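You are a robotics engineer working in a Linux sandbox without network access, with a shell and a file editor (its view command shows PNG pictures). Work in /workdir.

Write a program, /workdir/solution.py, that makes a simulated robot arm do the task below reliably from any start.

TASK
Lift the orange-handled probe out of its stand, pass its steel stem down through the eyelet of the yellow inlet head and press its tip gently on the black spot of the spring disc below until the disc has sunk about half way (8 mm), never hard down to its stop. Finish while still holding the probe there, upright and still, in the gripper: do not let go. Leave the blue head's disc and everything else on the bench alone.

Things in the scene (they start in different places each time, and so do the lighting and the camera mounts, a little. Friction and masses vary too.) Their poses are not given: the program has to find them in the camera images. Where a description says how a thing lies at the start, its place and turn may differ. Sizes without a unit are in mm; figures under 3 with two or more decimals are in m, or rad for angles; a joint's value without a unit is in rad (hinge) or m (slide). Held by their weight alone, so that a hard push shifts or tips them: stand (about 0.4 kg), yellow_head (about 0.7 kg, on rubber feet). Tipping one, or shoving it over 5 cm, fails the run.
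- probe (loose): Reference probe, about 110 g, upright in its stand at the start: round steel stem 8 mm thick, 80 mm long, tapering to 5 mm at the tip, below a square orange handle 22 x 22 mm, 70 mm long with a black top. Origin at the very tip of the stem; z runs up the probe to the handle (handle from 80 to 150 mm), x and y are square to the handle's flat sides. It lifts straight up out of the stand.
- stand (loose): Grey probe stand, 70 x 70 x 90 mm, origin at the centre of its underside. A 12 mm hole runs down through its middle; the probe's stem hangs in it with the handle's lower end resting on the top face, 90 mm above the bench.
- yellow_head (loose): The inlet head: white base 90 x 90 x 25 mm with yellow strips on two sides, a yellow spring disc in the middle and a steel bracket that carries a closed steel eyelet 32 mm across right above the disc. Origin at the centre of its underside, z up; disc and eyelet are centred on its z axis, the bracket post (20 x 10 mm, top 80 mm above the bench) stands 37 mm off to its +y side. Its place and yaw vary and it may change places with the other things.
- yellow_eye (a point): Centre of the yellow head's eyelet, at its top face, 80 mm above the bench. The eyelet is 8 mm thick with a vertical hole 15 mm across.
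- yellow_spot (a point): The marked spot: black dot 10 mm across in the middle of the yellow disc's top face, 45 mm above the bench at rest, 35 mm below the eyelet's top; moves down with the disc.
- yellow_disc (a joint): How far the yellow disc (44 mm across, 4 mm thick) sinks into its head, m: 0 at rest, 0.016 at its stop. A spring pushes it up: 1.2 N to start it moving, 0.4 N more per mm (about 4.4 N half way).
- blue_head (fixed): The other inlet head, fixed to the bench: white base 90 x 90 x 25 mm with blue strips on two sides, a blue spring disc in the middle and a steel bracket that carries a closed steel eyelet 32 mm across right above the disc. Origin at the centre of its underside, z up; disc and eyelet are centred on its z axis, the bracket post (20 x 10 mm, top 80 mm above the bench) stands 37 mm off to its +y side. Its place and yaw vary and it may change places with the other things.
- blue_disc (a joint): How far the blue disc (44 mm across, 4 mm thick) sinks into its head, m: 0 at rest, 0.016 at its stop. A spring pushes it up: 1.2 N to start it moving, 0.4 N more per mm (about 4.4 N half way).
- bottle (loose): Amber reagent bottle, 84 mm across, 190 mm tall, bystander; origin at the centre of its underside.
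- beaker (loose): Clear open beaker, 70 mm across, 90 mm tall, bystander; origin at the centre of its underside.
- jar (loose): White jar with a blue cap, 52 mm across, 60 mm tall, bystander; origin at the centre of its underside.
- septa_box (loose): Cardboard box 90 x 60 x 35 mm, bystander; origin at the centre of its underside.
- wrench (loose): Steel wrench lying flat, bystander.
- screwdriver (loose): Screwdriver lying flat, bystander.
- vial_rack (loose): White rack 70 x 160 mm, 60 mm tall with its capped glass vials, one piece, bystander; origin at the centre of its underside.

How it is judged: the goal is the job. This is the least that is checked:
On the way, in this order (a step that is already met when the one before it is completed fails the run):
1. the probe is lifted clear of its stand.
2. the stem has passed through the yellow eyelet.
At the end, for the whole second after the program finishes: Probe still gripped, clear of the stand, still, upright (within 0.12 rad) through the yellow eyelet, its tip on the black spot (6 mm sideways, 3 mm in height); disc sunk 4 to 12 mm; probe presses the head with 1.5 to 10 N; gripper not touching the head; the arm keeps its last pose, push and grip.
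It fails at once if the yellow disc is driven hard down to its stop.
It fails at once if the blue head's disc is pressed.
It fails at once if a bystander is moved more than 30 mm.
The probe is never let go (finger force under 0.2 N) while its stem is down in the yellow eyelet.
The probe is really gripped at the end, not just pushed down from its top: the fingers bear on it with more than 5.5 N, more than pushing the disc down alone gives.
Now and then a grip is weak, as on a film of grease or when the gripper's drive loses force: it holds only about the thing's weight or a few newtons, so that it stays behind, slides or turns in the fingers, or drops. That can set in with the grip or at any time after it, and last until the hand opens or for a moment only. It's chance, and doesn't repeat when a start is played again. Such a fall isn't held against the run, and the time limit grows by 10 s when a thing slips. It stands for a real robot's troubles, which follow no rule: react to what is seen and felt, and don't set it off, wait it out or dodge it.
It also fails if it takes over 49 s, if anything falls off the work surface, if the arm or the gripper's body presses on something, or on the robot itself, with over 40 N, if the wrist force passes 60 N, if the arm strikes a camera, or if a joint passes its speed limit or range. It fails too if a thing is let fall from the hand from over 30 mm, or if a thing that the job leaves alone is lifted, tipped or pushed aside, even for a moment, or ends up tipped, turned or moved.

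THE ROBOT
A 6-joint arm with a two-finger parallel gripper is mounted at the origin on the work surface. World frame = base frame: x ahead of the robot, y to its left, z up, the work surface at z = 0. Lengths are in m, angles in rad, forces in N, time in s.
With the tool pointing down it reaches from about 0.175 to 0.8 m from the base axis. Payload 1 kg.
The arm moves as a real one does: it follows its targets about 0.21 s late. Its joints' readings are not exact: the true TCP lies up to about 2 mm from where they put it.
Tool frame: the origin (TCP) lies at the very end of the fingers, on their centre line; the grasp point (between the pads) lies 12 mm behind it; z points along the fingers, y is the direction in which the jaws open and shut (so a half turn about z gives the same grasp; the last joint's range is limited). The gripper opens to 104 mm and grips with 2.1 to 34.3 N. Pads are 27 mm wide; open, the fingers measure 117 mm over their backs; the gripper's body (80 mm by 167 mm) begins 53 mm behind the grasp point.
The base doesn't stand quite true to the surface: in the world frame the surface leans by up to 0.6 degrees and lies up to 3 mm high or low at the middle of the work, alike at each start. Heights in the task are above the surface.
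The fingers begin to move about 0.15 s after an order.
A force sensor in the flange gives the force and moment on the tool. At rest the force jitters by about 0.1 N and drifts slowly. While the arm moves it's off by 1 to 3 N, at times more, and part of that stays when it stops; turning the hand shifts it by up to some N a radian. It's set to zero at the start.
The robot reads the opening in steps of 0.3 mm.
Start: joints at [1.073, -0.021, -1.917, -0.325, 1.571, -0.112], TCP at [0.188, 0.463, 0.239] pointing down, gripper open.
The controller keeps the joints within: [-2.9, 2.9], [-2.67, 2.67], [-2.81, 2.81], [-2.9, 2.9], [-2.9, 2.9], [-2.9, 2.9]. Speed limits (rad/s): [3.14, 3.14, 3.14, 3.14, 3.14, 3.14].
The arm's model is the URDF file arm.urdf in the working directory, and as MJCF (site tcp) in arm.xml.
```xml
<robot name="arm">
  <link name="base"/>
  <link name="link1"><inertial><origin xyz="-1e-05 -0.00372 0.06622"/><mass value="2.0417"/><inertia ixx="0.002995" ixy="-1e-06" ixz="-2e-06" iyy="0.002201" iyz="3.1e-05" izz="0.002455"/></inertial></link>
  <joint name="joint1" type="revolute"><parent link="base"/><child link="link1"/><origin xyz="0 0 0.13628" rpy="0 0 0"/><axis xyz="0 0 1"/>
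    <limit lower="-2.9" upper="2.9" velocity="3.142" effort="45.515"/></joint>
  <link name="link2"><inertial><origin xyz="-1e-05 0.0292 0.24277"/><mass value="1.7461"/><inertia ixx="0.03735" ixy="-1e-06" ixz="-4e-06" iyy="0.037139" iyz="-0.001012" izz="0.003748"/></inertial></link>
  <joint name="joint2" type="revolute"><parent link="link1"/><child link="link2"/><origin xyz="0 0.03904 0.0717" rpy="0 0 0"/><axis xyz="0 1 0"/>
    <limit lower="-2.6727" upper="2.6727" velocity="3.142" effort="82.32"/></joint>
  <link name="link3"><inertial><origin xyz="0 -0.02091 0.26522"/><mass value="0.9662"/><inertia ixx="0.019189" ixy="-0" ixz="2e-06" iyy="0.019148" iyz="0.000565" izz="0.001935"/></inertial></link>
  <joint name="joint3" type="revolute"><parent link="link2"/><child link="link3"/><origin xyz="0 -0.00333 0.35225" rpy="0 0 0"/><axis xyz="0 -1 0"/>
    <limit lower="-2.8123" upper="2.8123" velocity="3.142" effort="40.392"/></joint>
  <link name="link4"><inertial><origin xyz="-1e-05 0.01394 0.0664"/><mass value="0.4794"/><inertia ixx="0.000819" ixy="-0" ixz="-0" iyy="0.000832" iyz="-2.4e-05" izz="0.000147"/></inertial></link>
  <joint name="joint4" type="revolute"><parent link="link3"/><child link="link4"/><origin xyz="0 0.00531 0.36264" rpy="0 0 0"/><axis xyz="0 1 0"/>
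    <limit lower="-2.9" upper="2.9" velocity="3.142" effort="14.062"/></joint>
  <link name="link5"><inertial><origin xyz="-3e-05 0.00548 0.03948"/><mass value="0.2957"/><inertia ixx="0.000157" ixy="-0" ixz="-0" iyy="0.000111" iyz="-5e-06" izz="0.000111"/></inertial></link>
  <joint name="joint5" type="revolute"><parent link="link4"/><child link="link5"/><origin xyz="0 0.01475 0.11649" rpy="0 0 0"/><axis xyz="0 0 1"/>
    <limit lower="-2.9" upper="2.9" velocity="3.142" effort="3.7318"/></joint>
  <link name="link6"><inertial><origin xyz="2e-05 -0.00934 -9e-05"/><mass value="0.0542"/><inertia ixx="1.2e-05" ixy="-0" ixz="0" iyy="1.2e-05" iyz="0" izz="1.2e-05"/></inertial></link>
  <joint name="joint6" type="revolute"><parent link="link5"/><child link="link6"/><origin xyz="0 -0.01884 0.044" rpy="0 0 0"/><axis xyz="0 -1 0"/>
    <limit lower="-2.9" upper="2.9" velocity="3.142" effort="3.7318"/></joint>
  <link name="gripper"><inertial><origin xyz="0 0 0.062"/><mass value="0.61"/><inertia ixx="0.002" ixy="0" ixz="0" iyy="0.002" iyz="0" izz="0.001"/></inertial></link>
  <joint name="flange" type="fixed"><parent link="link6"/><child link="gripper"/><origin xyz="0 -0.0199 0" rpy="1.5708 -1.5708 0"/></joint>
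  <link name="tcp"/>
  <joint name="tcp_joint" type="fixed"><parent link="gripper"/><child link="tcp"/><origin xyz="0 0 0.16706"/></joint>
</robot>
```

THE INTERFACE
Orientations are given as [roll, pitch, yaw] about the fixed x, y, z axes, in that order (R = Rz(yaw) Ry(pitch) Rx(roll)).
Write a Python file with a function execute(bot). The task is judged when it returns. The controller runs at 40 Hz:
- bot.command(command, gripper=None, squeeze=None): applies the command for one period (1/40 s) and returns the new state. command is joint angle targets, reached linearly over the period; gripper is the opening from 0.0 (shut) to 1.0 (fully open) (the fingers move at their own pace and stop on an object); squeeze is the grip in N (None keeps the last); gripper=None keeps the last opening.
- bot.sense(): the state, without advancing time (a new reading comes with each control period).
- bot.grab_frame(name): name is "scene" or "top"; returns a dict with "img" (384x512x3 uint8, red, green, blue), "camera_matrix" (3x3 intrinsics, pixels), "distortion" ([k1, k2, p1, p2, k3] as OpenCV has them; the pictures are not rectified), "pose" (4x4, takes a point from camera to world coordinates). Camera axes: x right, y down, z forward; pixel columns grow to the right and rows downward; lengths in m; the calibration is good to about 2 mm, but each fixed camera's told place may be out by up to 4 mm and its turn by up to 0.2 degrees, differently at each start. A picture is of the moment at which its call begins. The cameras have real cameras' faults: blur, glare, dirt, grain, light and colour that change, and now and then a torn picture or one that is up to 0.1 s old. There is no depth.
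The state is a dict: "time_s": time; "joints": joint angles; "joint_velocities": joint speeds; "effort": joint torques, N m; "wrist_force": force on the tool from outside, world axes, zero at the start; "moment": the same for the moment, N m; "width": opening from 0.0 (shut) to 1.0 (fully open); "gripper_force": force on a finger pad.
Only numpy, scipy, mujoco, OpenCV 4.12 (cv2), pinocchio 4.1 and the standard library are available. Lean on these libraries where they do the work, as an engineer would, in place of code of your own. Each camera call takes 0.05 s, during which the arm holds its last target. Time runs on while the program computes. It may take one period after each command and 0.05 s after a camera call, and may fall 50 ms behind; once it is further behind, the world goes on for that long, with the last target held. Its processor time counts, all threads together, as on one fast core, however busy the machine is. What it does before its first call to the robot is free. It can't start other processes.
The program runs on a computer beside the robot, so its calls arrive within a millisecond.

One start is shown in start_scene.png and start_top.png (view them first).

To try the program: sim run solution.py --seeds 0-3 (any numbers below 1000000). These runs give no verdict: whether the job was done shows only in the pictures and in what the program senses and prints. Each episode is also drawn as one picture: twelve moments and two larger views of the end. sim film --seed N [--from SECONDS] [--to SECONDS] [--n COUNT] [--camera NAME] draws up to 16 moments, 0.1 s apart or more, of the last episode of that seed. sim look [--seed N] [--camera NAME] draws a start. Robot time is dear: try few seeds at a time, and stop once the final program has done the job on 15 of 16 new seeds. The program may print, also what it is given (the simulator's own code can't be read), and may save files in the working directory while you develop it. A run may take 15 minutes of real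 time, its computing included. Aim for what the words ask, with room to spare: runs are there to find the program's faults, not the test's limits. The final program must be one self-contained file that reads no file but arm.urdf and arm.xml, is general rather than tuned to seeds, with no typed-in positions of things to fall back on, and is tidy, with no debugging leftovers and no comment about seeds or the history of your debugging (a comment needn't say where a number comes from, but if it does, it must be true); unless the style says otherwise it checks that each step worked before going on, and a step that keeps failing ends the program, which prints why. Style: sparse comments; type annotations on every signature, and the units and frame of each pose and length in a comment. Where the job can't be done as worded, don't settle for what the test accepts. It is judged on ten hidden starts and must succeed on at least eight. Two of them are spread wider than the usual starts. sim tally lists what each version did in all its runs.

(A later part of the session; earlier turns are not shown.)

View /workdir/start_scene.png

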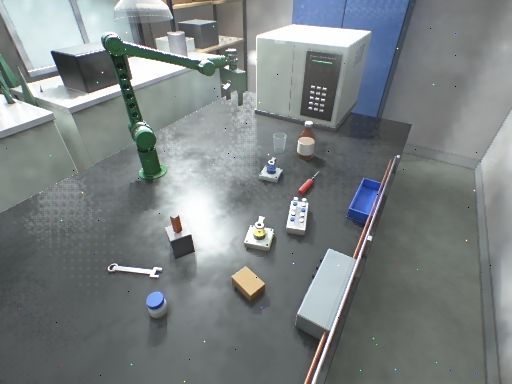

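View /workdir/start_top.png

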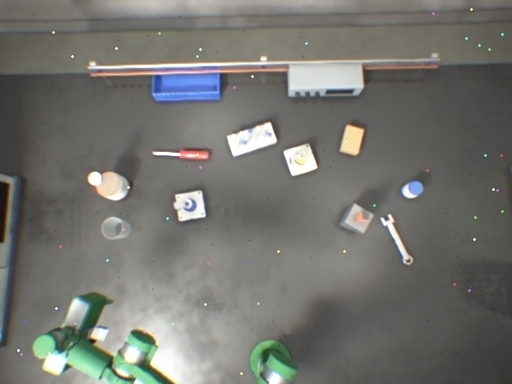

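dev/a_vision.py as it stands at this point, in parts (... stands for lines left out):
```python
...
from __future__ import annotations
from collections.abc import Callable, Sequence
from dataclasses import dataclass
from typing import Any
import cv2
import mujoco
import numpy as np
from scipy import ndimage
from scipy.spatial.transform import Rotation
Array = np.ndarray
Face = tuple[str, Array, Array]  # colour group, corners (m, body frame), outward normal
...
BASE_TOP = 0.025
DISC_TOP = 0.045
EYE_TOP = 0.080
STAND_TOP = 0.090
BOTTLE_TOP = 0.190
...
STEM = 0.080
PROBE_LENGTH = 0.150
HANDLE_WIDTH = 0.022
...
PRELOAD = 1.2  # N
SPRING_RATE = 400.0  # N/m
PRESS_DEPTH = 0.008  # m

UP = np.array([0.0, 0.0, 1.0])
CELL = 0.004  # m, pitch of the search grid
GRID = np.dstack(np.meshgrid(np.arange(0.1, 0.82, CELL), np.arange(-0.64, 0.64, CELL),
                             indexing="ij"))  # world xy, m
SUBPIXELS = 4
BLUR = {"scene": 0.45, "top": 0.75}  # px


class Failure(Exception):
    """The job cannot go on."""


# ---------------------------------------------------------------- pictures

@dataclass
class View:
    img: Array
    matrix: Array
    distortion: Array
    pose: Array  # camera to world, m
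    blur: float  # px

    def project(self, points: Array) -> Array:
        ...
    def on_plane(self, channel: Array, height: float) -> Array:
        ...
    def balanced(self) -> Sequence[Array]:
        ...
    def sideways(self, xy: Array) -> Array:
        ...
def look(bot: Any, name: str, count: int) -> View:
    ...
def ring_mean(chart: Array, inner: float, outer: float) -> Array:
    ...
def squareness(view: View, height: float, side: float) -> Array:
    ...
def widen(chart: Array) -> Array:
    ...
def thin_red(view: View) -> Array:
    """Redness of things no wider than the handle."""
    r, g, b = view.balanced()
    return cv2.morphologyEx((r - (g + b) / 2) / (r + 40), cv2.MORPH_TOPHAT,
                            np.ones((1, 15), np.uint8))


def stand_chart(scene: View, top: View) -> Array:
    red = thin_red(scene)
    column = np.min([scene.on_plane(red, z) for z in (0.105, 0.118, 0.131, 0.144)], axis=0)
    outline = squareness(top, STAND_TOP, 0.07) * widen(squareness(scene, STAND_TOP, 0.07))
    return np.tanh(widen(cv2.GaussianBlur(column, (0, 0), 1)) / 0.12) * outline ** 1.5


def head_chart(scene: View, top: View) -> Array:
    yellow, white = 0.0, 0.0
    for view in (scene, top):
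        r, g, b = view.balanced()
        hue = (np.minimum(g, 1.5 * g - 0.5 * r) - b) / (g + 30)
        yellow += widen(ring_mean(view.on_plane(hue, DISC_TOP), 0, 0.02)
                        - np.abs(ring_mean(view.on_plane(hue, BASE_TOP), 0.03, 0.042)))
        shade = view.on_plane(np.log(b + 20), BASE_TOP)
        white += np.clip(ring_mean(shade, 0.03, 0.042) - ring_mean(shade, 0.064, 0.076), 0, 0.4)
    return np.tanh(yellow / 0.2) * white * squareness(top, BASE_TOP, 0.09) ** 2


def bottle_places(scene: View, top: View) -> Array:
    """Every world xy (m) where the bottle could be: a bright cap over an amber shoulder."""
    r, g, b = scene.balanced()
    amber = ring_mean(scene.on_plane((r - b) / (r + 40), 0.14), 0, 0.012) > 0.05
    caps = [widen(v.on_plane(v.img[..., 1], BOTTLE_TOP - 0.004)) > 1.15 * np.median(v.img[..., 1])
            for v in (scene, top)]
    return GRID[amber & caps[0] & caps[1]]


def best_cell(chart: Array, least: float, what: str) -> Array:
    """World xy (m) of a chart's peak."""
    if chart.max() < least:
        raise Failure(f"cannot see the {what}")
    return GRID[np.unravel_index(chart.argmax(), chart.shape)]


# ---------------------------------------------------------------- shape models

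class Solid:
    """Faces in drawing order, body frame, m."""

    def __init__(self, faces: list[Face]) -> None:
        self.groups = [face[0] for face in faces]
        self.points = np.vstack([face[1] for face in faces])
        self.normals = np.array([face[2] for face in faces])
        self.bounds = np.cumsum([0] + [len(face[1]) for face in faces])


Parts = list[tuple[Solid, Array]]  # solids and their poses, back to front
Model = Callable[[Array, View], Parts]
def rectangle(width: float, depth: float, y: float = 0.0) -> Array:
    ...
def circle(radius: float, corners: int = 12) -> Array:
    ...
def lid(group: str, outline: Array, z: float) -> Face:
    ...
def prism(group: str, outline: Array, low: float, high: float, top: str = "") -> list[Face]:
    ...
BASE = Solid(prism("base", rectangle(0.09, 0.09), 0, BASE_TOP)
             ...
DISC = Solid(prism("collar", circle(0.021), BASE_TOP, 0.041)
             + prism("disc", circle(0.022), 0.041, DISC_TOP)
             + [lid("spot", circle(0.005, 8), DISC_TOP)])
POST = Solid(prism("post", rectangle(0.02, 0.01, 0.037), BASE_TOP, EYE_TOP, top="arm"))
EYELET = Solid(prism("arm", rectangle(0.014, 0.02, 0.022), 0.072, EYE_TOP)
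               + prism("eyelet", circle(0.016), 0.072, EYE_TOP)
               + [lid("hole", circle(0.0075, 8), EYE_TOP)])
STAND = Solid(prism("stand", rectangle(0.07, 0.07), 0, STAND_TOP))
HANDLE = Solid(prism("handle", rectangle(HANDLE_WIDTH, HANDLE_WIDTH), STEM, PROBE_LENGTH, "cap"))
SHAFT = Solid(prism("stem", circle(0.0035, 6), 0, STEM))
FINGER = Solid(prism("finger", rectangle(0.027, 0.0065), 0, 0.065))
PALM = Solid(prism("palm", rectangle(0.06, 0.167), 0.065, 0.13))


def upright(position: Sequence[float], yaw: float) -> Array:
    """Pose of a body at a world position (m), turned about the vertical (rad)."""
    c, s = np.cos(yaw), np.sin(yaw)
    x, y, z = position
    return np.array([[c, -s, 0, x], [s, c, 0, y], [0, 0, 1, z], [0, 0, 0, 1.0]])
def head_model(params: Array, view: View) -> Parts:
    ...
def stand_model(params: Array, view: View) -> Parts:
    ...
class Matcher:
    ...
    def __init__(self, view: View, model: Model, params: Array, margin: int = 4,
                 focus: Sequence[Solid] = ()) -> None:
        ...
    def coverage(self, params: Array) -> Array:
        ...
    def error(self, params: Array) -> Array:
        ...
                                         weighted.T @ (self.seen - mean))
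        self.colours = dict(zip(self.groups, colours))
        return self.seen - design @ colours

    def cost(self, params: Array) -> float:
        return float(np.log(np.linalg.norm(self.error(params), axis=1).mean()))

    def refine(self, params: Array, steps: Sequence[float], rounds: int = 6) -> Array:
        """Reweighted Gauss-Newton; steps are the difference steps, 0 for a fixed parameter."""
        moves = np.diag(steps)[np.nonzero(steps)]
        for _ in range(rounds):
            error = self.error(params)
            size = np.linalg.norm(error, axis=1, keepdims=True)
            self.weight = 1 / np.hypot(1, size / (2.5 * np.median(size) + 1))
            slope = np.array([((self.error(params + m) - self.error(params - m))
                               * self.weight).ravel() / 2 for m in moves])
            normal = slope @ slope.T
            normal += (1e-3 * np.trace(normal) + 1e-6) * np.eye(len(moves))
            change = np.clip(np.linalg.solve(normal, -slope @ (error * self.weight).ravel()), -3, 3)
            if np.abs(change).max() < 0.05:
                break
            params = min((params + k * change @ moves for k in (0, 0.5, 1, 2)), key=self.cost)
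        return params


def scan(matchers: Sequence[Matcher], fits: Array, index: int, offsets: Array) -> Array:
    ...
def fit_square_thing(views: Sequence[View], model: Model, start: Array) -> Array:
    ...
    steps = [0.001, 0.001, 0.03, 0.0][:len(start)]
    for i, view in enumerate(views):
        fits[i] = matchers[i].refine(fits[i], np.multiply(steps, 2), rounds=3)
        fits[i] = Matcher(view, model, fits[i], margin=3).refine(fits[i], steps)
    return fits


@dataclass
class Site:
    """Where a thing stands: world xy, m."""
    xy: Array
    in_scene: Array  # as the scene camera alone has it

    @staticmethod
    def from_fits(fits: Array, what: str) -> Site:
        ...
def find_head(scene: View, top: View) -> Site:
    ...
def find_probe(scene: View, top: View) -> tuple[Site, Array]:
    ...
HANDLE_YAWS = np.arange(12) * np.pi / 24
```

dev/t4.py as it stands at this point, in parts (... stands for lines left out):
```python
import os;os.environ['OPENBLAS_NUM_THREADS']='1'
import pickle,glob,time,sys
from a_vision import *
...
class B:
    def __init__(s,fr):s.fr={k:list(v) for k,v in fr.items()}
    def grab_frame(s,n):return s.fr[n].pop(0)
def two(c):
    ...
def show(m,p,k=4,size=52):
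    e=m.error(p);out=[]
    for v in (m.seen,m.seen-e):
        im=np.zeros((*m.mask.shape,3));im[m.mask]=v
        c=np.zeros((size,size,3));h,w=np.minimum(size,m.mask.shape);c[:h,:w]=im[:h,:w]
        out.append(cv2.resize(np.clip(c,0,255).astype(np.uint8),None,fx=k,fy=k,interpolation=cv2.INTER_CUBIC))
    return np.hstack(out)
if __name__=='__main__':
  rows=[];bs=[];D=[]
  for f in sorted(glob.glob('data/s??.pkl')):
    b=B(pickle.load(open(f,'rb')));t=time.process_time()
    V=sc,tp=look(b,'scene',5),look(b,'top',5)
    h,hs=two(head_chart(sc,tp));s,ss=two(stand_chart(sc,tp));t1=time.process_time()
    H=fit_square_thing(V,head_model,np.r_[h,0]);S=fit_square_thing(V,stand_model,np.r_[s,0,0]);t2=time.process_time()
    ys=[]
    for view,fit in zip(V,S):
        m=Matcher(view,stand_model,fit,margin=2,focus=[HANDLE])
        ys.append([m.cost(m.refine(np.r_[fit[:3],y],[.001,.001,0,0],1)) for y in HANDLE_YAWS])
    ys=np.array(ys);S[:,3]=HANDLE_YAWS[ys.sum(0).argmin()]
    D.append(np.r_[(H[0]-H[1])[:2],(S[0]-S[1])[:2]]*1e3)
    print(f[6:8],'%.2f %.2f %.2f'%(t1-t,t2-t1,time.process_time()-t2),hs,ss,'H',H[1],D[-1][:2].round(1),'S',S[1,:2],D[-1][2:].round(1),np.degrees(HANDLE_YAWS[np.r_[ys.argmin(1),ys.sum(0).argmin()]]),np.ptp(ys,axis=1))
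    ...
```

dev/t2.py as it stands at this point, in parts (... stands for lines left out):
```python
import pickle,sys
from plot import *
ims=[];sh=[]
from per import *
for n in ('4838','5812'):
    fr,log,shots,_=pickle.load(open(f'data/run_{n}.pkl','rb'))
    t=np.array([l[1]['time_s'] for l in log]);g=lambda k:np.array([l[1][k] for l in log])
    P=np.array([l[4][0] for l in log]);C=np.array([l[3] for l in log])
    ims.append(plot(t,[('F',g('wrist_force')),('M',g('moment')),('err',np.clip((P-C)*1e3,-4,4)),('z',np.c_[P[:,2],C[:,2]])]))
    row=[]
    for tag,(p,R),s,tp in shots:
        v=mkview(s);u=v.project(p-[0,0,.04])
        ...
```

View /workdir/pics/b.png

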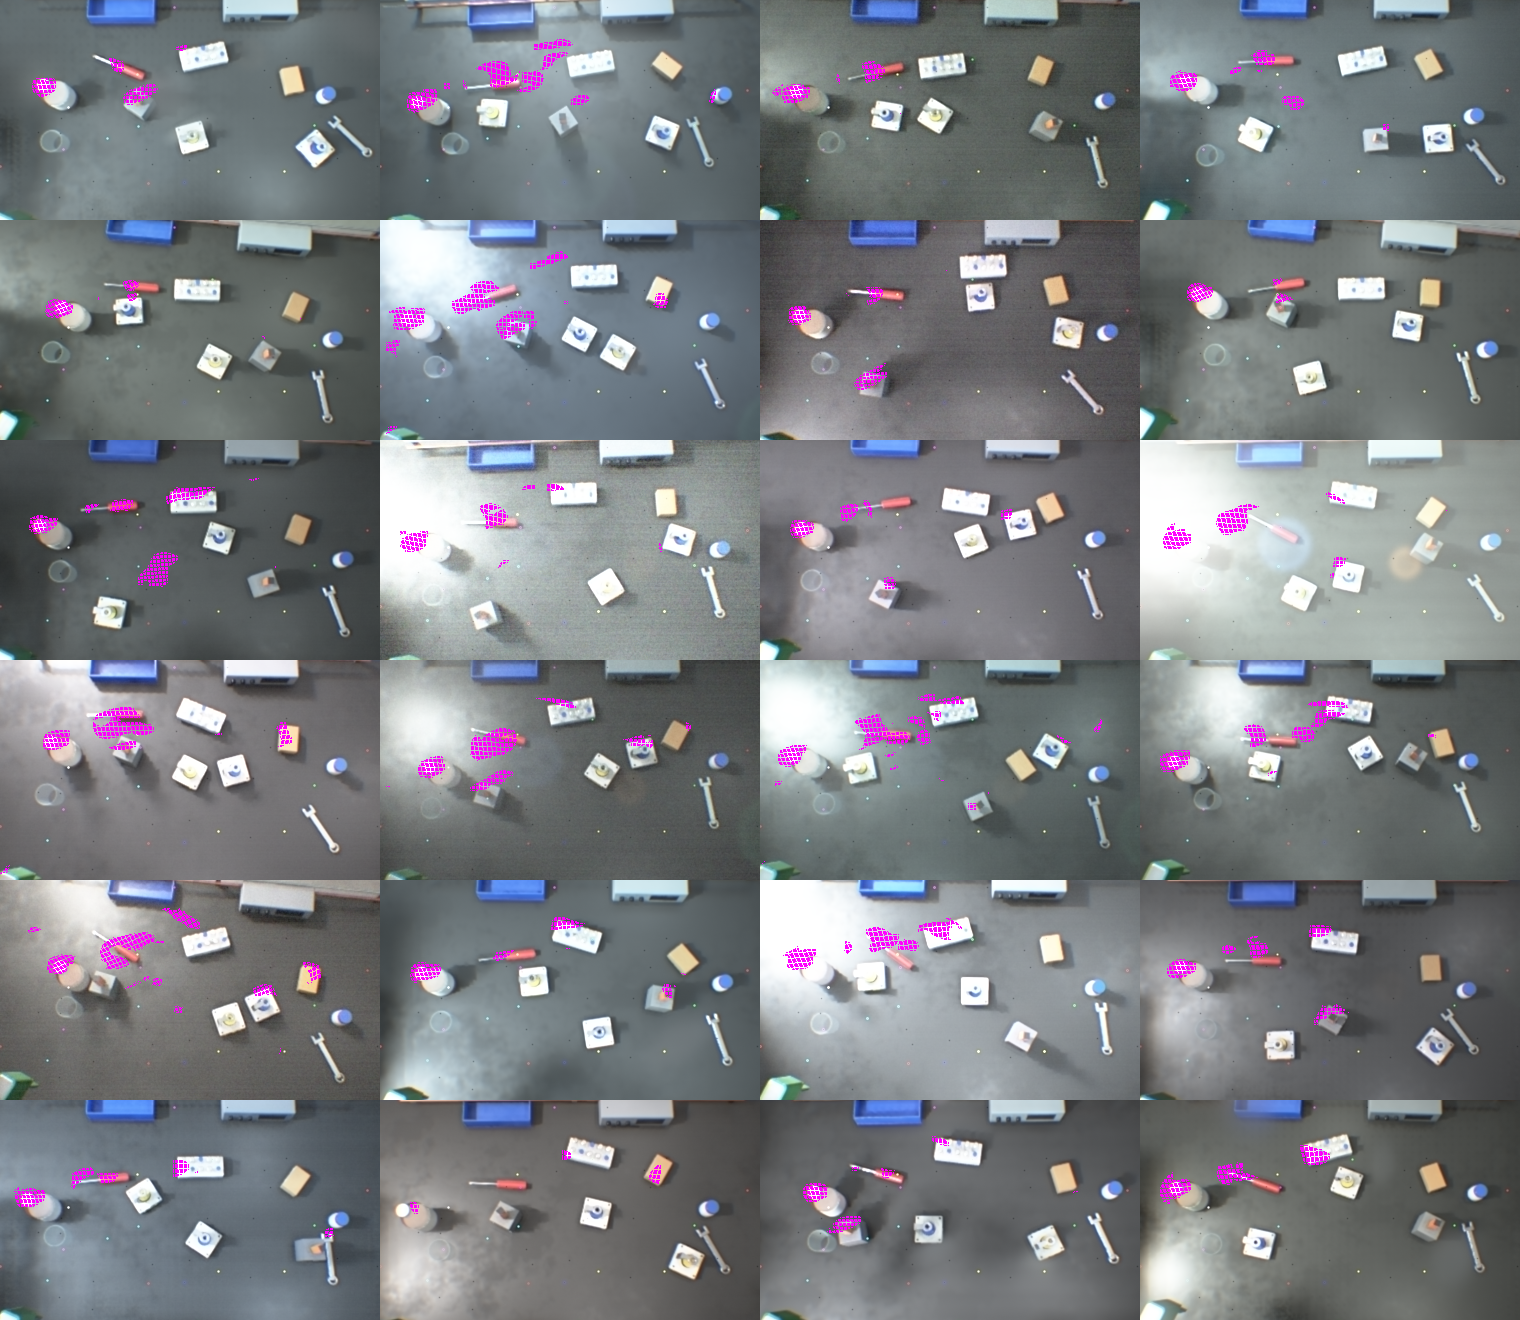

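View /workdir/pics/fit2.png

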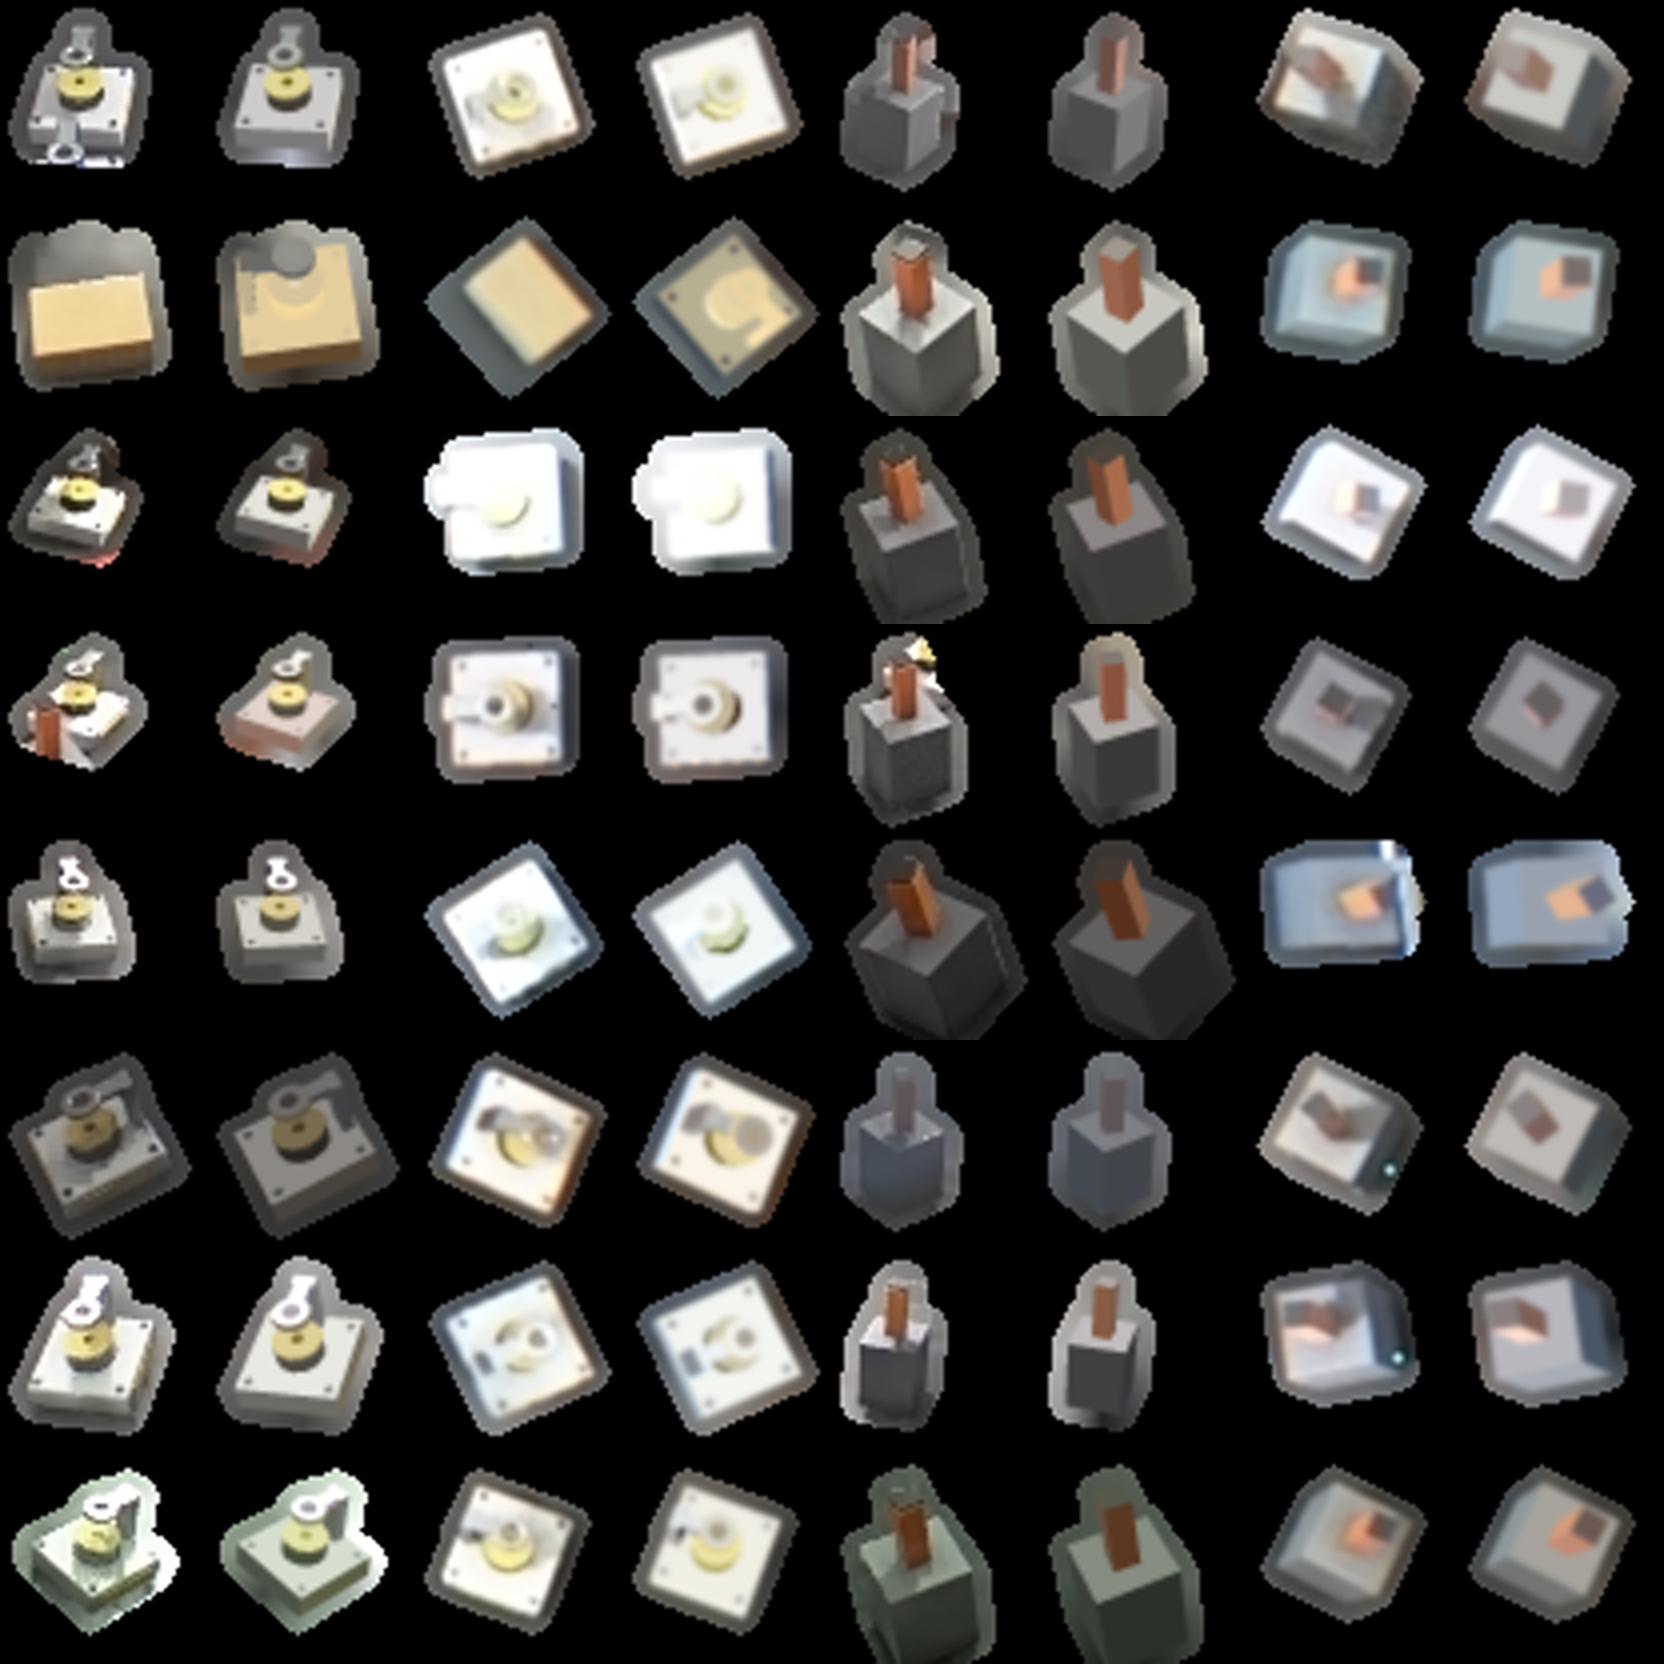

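```bash
cd /workdir; python3 - <<'E'
s=open('dev/a_vision.py').read()
s=s.replace("cv2.morphologyEx((r - (g + b) / 2) / (r + 40), cv2.MORPH_TOPHAT,\n                            np.ones((1, 15), np.uint8))","cv2.morphologyEx((r - g) / (r + 40), cv2.MORPH_TOPHAT, np.ones((1, 15), np.uint8))")
s=s.replace("""    r, g, b = view.balanced()
    return cv2.morph""","""    r, g, _ = view.balanced()
    return cv2.morph""")
a=s.index("def head_chart");b=s.index("# ---------------------------------------------------------------- shape models")
s=s[:a]+'''def head_chart(scene: View, top: View) -> Array:
    yellow, white, tint = 0.0, 0.0, 0.0
    for view in (scene, top):
        r, g, b = view.balanced()
        hue = (np.minimum(g, 1.5 * g - 0.5 * r) - b) / (g + 30)
        yellow += widen(ring_mean(view.on_plane(hue, DISC_TOP), 0, 0.02)
                        - np.abs(ring_mean(view.on_plane(hue, BASE_TOP), 0.03, 0.042)))
        shade = view.on_plane(np.log(b + 20), BASE_TOP)
        white += np.clip(ring_mean(shade, 0.03, 0.042) - ring_mean(shade, 0.064, 0.076), 0, 0.4)
        tint += ring_mean(view.on_plane(np.maximum(r - b, 0) / (r + 30), BASE_TOP), 0.03, 0.042)
    return np.tanh(yellow / 0.2) * white * np.exp(-4 * tint) * squareness(top, BASE_TOP, 0.09) ** 2


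def bottle_places(scene: View, top: View) -> Array:
    """Every world xy (m) where the bottle could be: a bright cap over an amber shoulder."""
    r, _, b = scene.balanced()
    amber = ring_mean(scene.on_plane((r - b) / (r + 40), 0.135), 0, 0.02)
    shade = np.log(b + 20)
    cap = scene.on_plane(shade, 0.184) - np.maximum(scene.on_plane(shade, 0.16),
                                                    scene.on_plane(shade, 0.135))
    bright = widen(top.on_plane(top.img[..., 1], BOTTLE_TOP)) > 0.75 * top.img[..., 1].max()
    chart = np.tanh(amber.clip(0) / 0.1) * np.tanh(ring_mean(cap, 0, 0.008).clip(0) / 0.5) * bright
    return GRID[chart >= 0.5 * chart.max()]


def peaks(chart: Array, least: float) -> list[tuple[float, Array]]:
    """Score and world xy (m) of a chart's best peak and of its close rivals."""
    found = []
    least = max(least, 0.5 * chart.max())
    while chart.max() >= least and len(found) < 3:
        xy = GRID[np.unravel_index(chart.argmax(), chart.shape)]
        found.append((float(chart.max()), xy))
        chart = chart * (np.linalg.norm(GRID - xy, axis=2) > 0.06)
    return found


'''+s[b:]
s=s.replace('''    def refine(self''','''    def explained(self, params: Array) -> float:
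        """Share of the picture's detail that the model accounts for."""
        plain = self.seen - self.sectors @ np.linalg.lstsq(self.sectors, self.seen, rcond=None)[0]
        return float(1 - np.abs(self.error(params)).sum() / (np.abs(plain).sum() + 1))

    def refine(self''')
a=s.index("@dataclass\nclass Site")
s=s[:a]+'''def locate(views: Sequence[View], chart: Array, model: Model, yaws: int, what: str) -> Array:
    """The fits of whichever peak of the chart looks most like the model in all views."""
    rated = []
    for score, xy in peaks(chart, 0.02):
        fits = fit_square_thing(views, model, np.r_[xy, np.zeros(yaws)])
        match = [Matcher(view, model, fit).explained(fit) for view, fit in zip(views, fits)]
        if np.linalg.norm(fits[0, :2] - fits[1, :2]) < 0.025 and np.mean(match) > 0.35:
            rated.append((score * np.mean(match) ** 3, fits))
    if not rated:
        raise Failure(f"cannot see the {what}")
    return max(rated, key=lambda entry: entry[0])[1]


def fuse(views: Sequence[View], fits: Array) -> Array:
    """World xy (m) from all views; a slanting view counts for less along its line of sight."""
    weights = []
    for view, fit in zip(views, fits):
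        ray = np.r_[fit[:2], DISC_TOP] - view.pose[:3, 3]
        weights.append(np.eye(2) - np.outer(ray[:2], ray[:2]) / (ray @ ray))
    return np.linalg.solve(sum(weights), sum(w @ fit[:2] for w, fit in zip(weights, fits)))


def handle_yaw_costs(views: Sequence[View], fits: Array) -> Array:
    """How badly each of HANDLE_YAWS fits the probe in its stand."""
    costs = np.zeros(len(HANDLE_YAWS))
    for view, fit in zip(views, fits):
        matcher = Matcher(view, stand_model, fit, margin=2, focus=[HANDLE])
        for i, yaw in enumerate(HANDLE_YAWS):
            costs[i] += matcher.cost(matcher.refine(np.r_[fit[:3], yaw], [0.001, 0.001, 0, 0], 1))
    return costs


def see_held_probe(view: View, hand: Array, tip: Array) -> Array:
    """World position (m) at which the held probe's tip appears, as near to `tip` as can be.

    hand is the TCP's pose with z up. One camera gives only the sideways place and the height.
    """
    side = view.sideways(tip)
    toward = np.sign((view.pose[:3, 3] - hand[:3, 3]) @ hand[:3, 1])

    def model(params: Array, _: View) -> Parts:
        """params: sideways shift of hand and probe, and the probe's rise (m)."""
        palm, probe = hand.copy(), hand.copy()
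        palm[:3, 3] += params[0] * side
        probe[:3, 3] = tip + params[0] * side + params[1] * UP
        far, near = (palm @ upright((0, k * toward * (HANDLE_WIDTH + 0.0065) / 2, 0), 0)
                     for k in (-1, 1))
        return [(FINGER, far), (SHAFT, probe), (HANDLE, probe), (FINGER, near), (PALM, palm)]

    fit = np.zeros((1, 2))
    matcher = Matcher(view, model, np.array([0, -0.012]), margin=6, focus=[HANDLE])
    for _ in range(2):
        fit = scan([matcher], fit, 0, np.arange(-3, 4) * 0.003)
        fit = scan([matcher], fit * [1, 0], 1, np.arange(-12, 8) * 0.003)
    matcher = Matcher(view, model, fit[0], margin=3, focus=[HANDLE])
    shift, rise = matcher.refine(fit[0], [0.001, 0.001])
    return tip + shift * side + rise * UP
'''
s=s.replace('SUBPIXELS = 4\n','SUBPIXELS = 4\nHANDLE_YAWS = np.arange(12) * np.pi / 24\n')
open('dev/a_vision.py','w').write(s)
t=open('dev/t4.py').read()
t=t.replace("H=fit_square_thing(V,head_model,np.r_[h,0]);S=fit_square_thing(V,stand_model,np.r_[s,0,0])","H=locate(V,head_chart(sc,tp),head_model,1,'');S=locate(V,stand_chart(sc,tp),stand_model,2,'')").replace("np.ptp(ys,axis=1))","np.array([Matcher(v,mo,p).explained(p) for mo,F in((head_model,H),(stand_model,S)) for v,p in zip(V,F)]))")
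open('dev/t4.py','w').write(t)
E
python3 dev/t4.py
cat > dev/t5.py <<'E'
from t4 import *
for n in ('4838','5812'):
    fr,log,shots,(a,b,c,d)=pickle.load(open(f'data/run_{n}.pkl','rb'))
    for tag,(p,R),s,tp in shots:
        v=look(B({'scene':s}),'scene',3);t=time.process_time()
        tip=p-.118*UP;q=see_held_probe(v,upright(p,np.arctan2(R[1,0],R[0,0])),tip)
        ref=c if tag=='lift' else a
        print(tag,(q-tip)@v.sideways(tip)*1e3,(q-tip)[2]*1e3,'thing',(ref[:2]-p[:2])@v.sideways(tip)[:2]*1e3,time.process_time()-t)
E
python3 dev/t5.py
```

View /workdir/pics/b.png

```text
00 1.52 1.96 0.10 [0.267 0.014] [0.303 0.041] H [0.492 0.028 0.274] [-7.8  1.5] S [0.596 0.201] [-6.1  3.5] [15.  75.   7.5] [0.727 0.84  0.718 0.582]
01 1.26 2.04 0.12 [0.204 0.013] [0.42  0.092] H [ 0.588  0.317 -0.102] [ 2.4 -9.5] S [0.537 0.069] [ 4.3 -8.9] [0.  7.5 0. ] [0.793 0.835 0.726 0.706]
02 1.32 1.84 0.12 [0.321 0.015] [0.349 0.09 ] H [ 0.568  0.086 -0.534] [-5.   0.6] S [ 0.528 -0.294] [-3.9  1.7] [22.5  7.5 15. ] [0.637 0.783 0.621 0.781]
03 1.25 1.93 0.20 [0.178 0.007] [0.461 0.099] H [ 0.475  0.32  -0.405] [ 1.2 -7.1] S [ 0.459 -0.093] [ 2.5 -0.1] [22.5 82.5 82.5] [0.679 0.81  0.576 0.83 ]
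04 1.69 2.62 0.11 [0.276 0.02 ] [0.461 0.075] H [ 0.484 -0.041 -0.393] [-0.1  1. ] S [ 0.51  -0.206] [1.8 1.7] [15.   0.   7.5] [0.688 0.832 0.645 0.776]
05 1.28 1.88 0.10 [0.21  0.018] [0.449 0.09 ] H [ 0.498 -0.128 -0.542] [ 0.8 -3.5] S [0.557 0.21 ] [ 0.6 -2.3] [67.5 60.  60. ] [0.756 0.85  0.488 0.594]
06 1.30 1.88 0.11 [0.395 0.025] [0.432 0.076] H [ 0.585 -0.379 -0.204] [1.4 2.6] S [0.396 0.276] [ 3.7 -0.8] [37.5 82.5 37.5] [0.684 0.855 0.756 0.462]
07 1.27 1.86 0.11 [0.294 0.012] [0.353 0.092] H [0.41  0.109 0.383] [1.8 0.8] S [0.615 0.228] [3.7 2. ] [15.  37.5 15. ] [0.664 0.83  0.574 0.594]
08 1.23 2.22 0.11 [0.212 0.012] [0.327 0.199] H [ 0.363  0.289 -0.148] [ 11.9 -10.9] S [ 0.47  -0.221] [ 9.2 -1.8] [60.  0.  0.] [0.688 0.759 0.579 0.853]
09 1.23 1.99 0.18 [0.246 0.021] [0.454 0.027] H [ 0.461 -0.078  0.491] [-7.2 -0.7] S [0.378 0.324] [-7.6  1.7] [30. 75. 30.] [0.775 0.828 0.668 0.596]
10 1.54 2.25 0.11 [0.352 0.014] [0.44  0.076] H [ 0.599 -0.044  0.406] [1.5 3.4] S [0.4   0.241] [3.3 1. ] [30.  0. 30.] [0.688 0.852 0.601 0.594]
11 1.23 1.82 0.15 [0.118 0.008] [0.303 0.011] H [ 0.434  0.166 -0.452] [ 2.7 -7.4] S [ 0.577 -0.275] [ 1.8 -2.9] [60.  75.  67.5] [0.669 0.787 0.598 0.719]
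12 1.40 2.03 0.15 [0.32  0.023] [0.392 0.1  ] H [ 0.577  0.037 -0.479] [ 2.8 -7.8] S [0.637 0.247] [ 4.3 -8.1] [67.5 52.5 60. ] [0.729 0.844 0.504 0.431]
13 1.78 2.64 0.17 [0.345 0.022] [0.41  0.084] H [ 0.575 -0.065 -0.594] [-2.7 -3.5] S [0.487 0.318] [ 0.6 -5.6] [75. 75. 75.] [0.676 0.775 0.55  0.573]
14 1.80 2.69 0.15 [0.191 0.01 ] [0.514 0.287] H [0.562 0.348 0.278] [ 0.  -1.8] S [ 0.435 -0.057] [ 1.4 -1.5] [37.5 37.5 37.5] [0.712 0.732 0.587 0.748]
15 1.50 2.52 0.22 [0.236 0.014] [0.48  0.073] H [ 0.58   0.289 -0.199] [ 1.5 -1.9] S [ 0.605 -0.218] [ 2.8 -3.7] [45.  52.5 52.5] [0.728 0.743 0.592 0.769]
16 1.66 2.08 0.12 [0.336 0.014] [0.222 0.039] H [ 0.507 -0.09   0.424] [5.4 2.2] S [0.569 0.345] [6.8 3.8] [ 7.5 75.  82.5] [0.587 0.822 0.336 0.518]
17 1.31 2.26 0.12 [0.078 0.019] [0.269 0.179] H [0.602 0.191 0.134] [ 8.6 -9.6] S [ 0.541 -0.238] [ 7.5 -6.7] [22.5  0.   0. ] [0.58  0.837 0.55  0.836]
18 1.56 2.07 0.18 [0.115 0.015] [0.433 0.079] H [0.605 0.334 0.1  ] [4.1 1.1] S [ 0.401 -0.182] [ 8.  -4.6] [82.5 75.  82.5] [0.65  0.772 0.67  0.822]
19 1.34 1.85 0.10 [0.238 0.013] [0.517 0.098] H [0.403 0.201 0.053] [-1.8 -4.2] S [0.482 0.024] [-2.8 -2.9] [45.  52.5 45. ] [0.418 0.788 0.379 0.723]
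20 1.46 2.71 0.12 [0.233 0.018] [0.249 0.143] H [0.624 0.188 0.589] [ 1.6 -3.9] S [ 0.43  -0.384] [4.3 1.9] [30.  22.5 30. ] [0.603 0.763 0.606 0.635]
21 1.27 1.91 0.12 [0.395 0.018] [0.225 0.07 ] H [ 0.415 -0.368 -0.463] [-3.5 -3.8] S [0.569 0.242] [-4.   1.6] [22.5 52.5 37.5] [0.702 0.843 0.386 0.51 ]
22 1.46 2.79 0.15 [0.383 0.016] [0.317 0.086] H [ 0.464 -0.267  0.396] [1.2 2.3] S [0.502 0.378] [-0.7  1.6] [15.   0.   7.5] [0.703 0.847 0.551 0.592]
23 2.00 2.83 0.19 [0.257 0.007] [0.44  0.099] H [ 0.666 -0.017 -0.345] [-1.2  3.7] S [ 0.506 -0.296] [1.  3.7] [60.  67.5 60. ] [0.557 0.793 0.55  0.805]
[ 0.811 -2.362  1.77  -1.07 ] [4.299 4.372 4.237 3.652] [1.623 3.299]
lift 1.1614586130948403 -3.2806343488552736 thing 1.5859406673022665 0.1567501630000001
lift 0.5341781463572491 2.7883116965511934 thing 1.231954809912621 0.18090167800000012
carry 1.1180837727050035 0.046422404407567286 thing 0.25270538695284706 0.15612282900000007
x 0.9515551730821667 -3.5417184473120757 thing 0.10069283257188595 0.15357651999999988
lift -12.000000000000002 -6.0 thing 0.43481117844821576 0.1773503350000003
lift 1.7328780930871597 0.6192951695377924 thing 0.18335918742835142 0.18740746799999997
carry 1.626176519058225 -0.9835703897277254 thing 1.5519850511250781 0.15432901100000018
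x 2.924810011492847 -9.045952030536021 thing 1.454228849447463 0.14141971399999997
```

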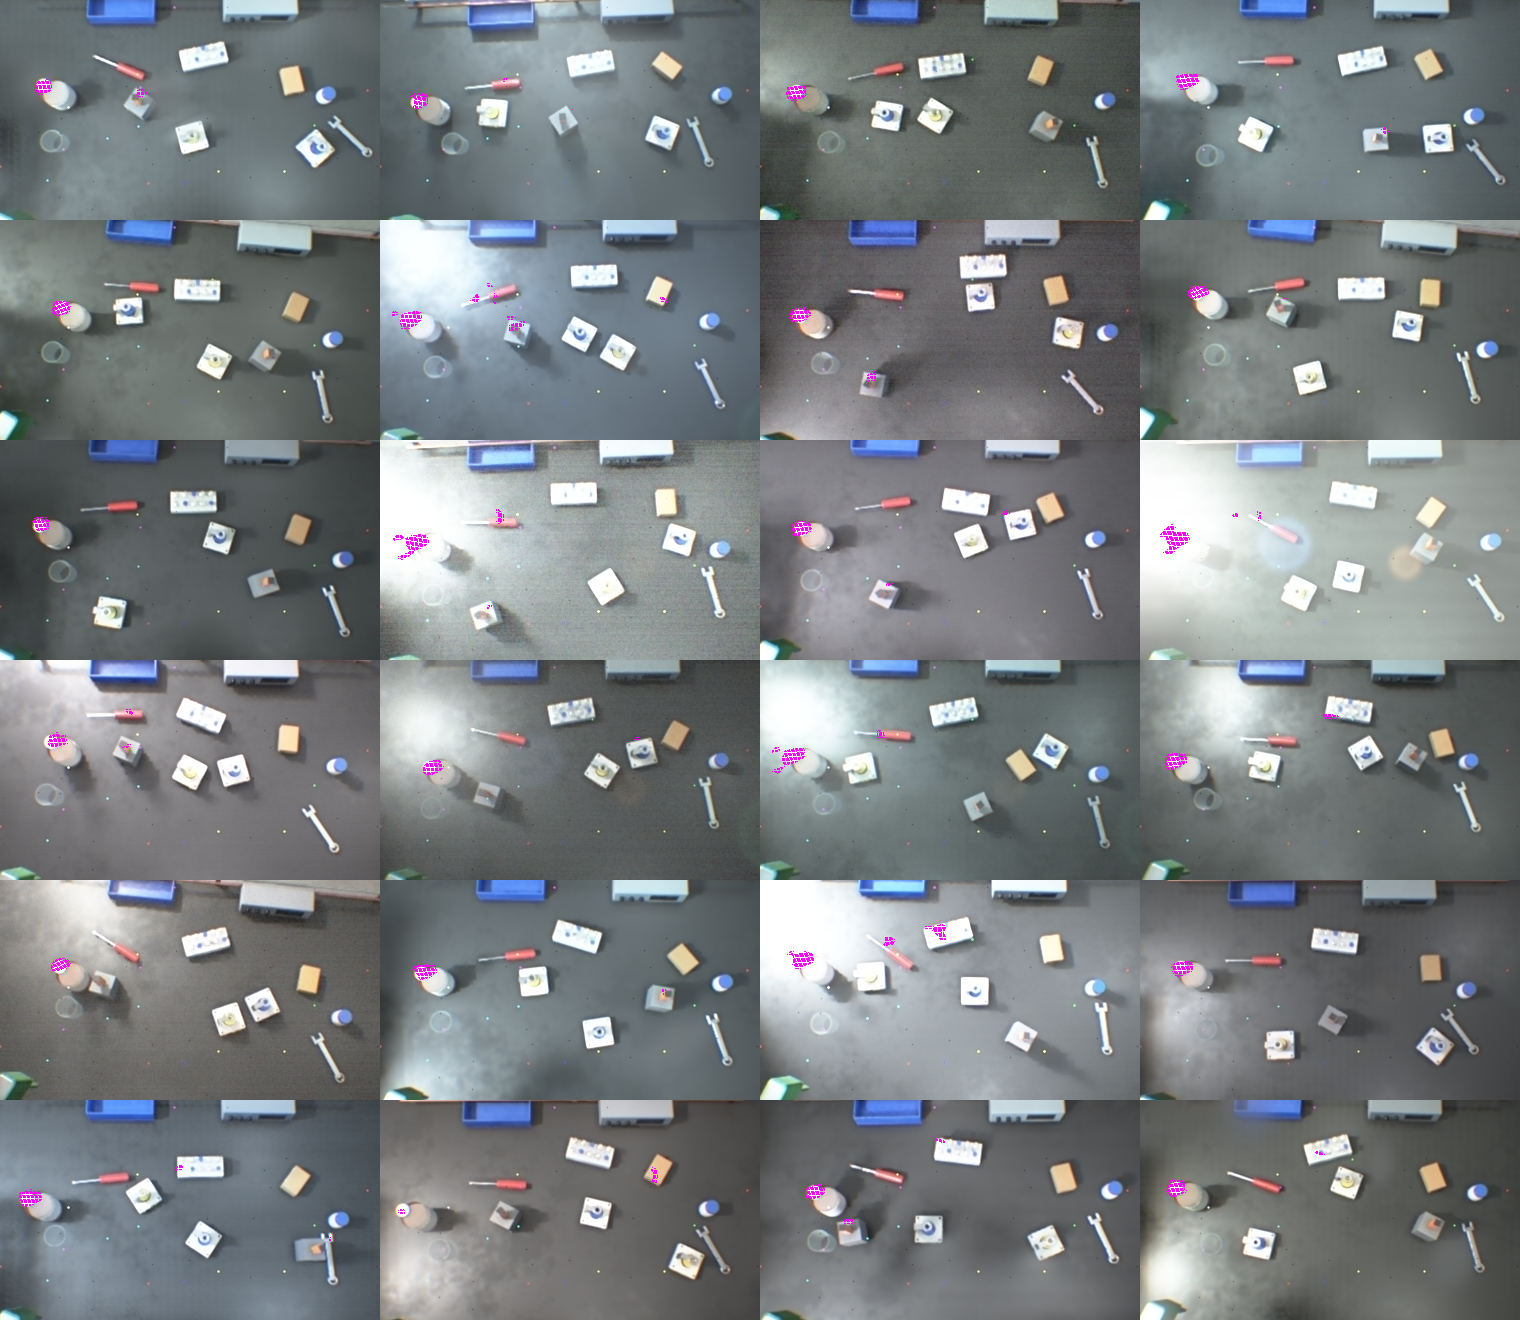

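```bash
cd /workdir; cat > dev/t5.py <<'E'
from t4 import *
import a_vision
last=[]
class M2(Matcher):
    def refine(s,*a,**k):
        p=super().refine(*a,**k);last[:]=[s,p];return p
a_vision.Matcher=M2
rows=[]
for n in ('4838','5812'):
    fr,log,shots,(a,b,c,d)=pickle.load(open(f'data/run_{n}.pkl','rb'));row=[]
    for tag,(p,R),s,tp in shots:
        v=look(B({'scene':s}),'scene',3);t=time.process_time()
        tip=p-.118*UP;q=see_held_probe(v,upright(p,np.arctan2(R[1,0],R[0,0])),tip)
        print(tag,(q-tip)@v.sideways(tip)*1e3,(q-tip)[2]*1e3,time.process_time()-t)
        m=last[0];m=Matcher(m.view,m.model,last[1],6,[HANDLE,FINGER]);row.append(show(m,last[1],6,40))
    rows.append(np.hstack(row))
cv2.imwrite('pics/b.png',np.vstack(rows)[...,::-1])
E
python3 dev/t5.py
```

View /workdir/pics/b.png

```text
lift 1.1614586130948403 -3.2806343488552736 0.17535830600000002
lift 0.5341781463572491 2.7883116965511934 0.19028061900000015
carry 1.1180837727050035 0.046422404407567286 0.1807182999999999
x 0.9515551730821667 -3.5417184473120757 0.177360529
lift -12.000000000000002 -6.0 0.09251247600000001
lift 1.7328780930871597 0.6192951695377924 0.0943791420000002
carry 1.626176519058225 -0.9835703897277254 0.09163385500000021
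x 2.924810011492847 -9.045952030536021 0.09235964000000019
```

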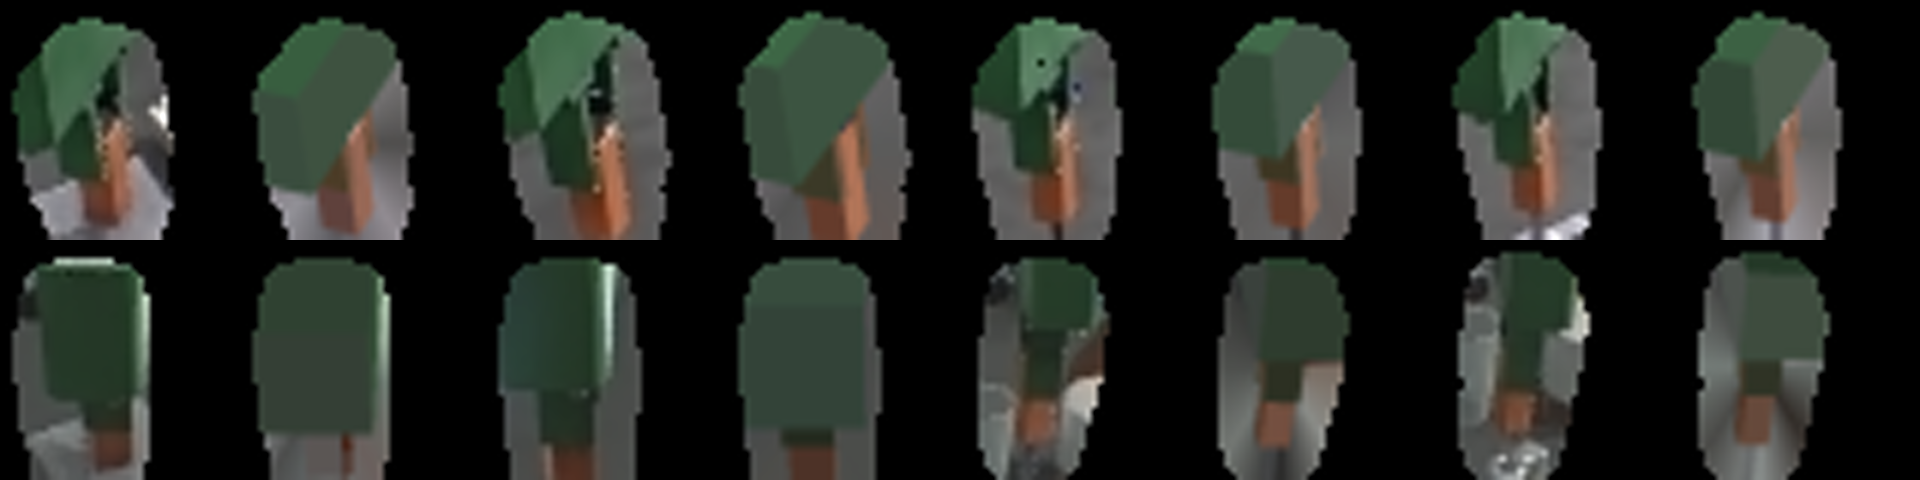

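```bash
cd /workdir; python3 - <<'E'
s=open('dev/a_vision.py').read()
a=s.index("def see_held_probe")
s=s[:a]+'''def see_held_probe(view: View, hand: Array, tip: Array) -> Array | None:
    """World position (m) at which the held probe's tip appears, near the expected `tip`.

    hand is the TCP's pose with z up. One camera gives only the sideways place and the height.
    """
    side = view.sideways(tip)
    toward = np.sign((view.pose[:3, 3] - hand[:3, 3]) @ hand[:3, 1])
    near_finger = hand @ upright((0, toward * (HANDLE_WIDTH + 0.0065) / 2, 0), 0)

    def model(params: Array, _: View) -> Parts:
        """params: sideways shift of hand and probe, and the probe's rise (m)."""
        finger, probe = near_finger.copy(), hand.copy()
        finger[:3, 3] += params[0] * side
        probe[:3, 3] = tip + params[0] * side + params[1] * UP
        return [(HELD_HANDLE, probe), (FINGER, finger)]

    r, g, _ = cv2.split(view.img)
    redness = np.maximum(255 * (r - g) / (r + 40), 0)
    red = View(cv2.merge([redness] * 3), view.matrix, view.distortion, view.pose, 0.9)
    fit = np.zeros((1, 2))
    matcher = Matcher(red, model, np.array([0, -0.012]), margin=6, focus=[HELD_HANDLE])
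    for _ in range(2):
        fit = scan([matcher], fit, 0, np.arange(-3, 4) * 0.003)
        fit = scan([matcher], fit * [1, 0], 1, np.arange(-12, 8) * 0.003)
    matcher = Matcher(red, model, fit[0], margin=3, focus=[HELD_HANDLE])
    shift, rise = matcher.refine(fit[0], [0.001, 0.001])
    if matcher.explained(np.array([shift, rise])) < 0.35:
        return None
    return tip + shift * side + rise * UP
'''
s=s.replace('''SHAFT = Solid(prism("stem", circle(0.0035, 6), 0, STEM))\n''','''HELD_HANDLE = Solid([("cap" if group == "cap" else "handle", corners, normal)
                     for group, corners, normal in HANDLE_FACES])\n''')
s=s.replace('''HANDLE = Solid(prism("handle", rectangle(HANDLE_WIDTH, HANDLE_WIDTH), STEM, PROBE_LENGTH, "cap"))''','''HANDLE_FACES = prism("handle", rectangle(HANDLE_WIDTH, HANDLE_WIDTH), STEM, PROBE_LENGTH, "cap")
HANDLE = Solid(HANDLE_FACES)''')
s=s.replace('''PALM = Solid(prism("palm", rectangle(0.06, 0.167), 0.065, 0.13))\n''','')
open('dev/a_vision.py','w').write(s)
E
sed -i 's/\[HANDLE,FINGER\]);/[HELD_HANDLE]);print(last[0].explained(last[1]));/' dev/t5.py; python3 dev/t5.py
```

View /workdir/pics/b.png

```text
lift 2.6850250213961373 2.633146136289278 0.09594586800000005
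0.703354213386487
lift 2.710883267818634 0.9660280398376409 0.11761665900000007
0.6743876968802531
carry 1.9218788962861706 2.362433158182173 0.10920295000000002
0.6767441097968341
x 2.535948060525356 3.1467339703453514 0.10587345100000012
0.6429907899591661
lift 0.04776158514121316 0.20921146237040666 0.10437794100000009
0.7759623638697829
lift 0.8289101358740097 -0.31766361470825233 0.09798722400000015
0.7452926215917204
carry 1.880322824758919 0.2000924597904824 0.10136823699999997
0.7374288630248615
x 1.5560226506715693 0.697033252400156 0.09625219600000001
0.6541758148715137
```

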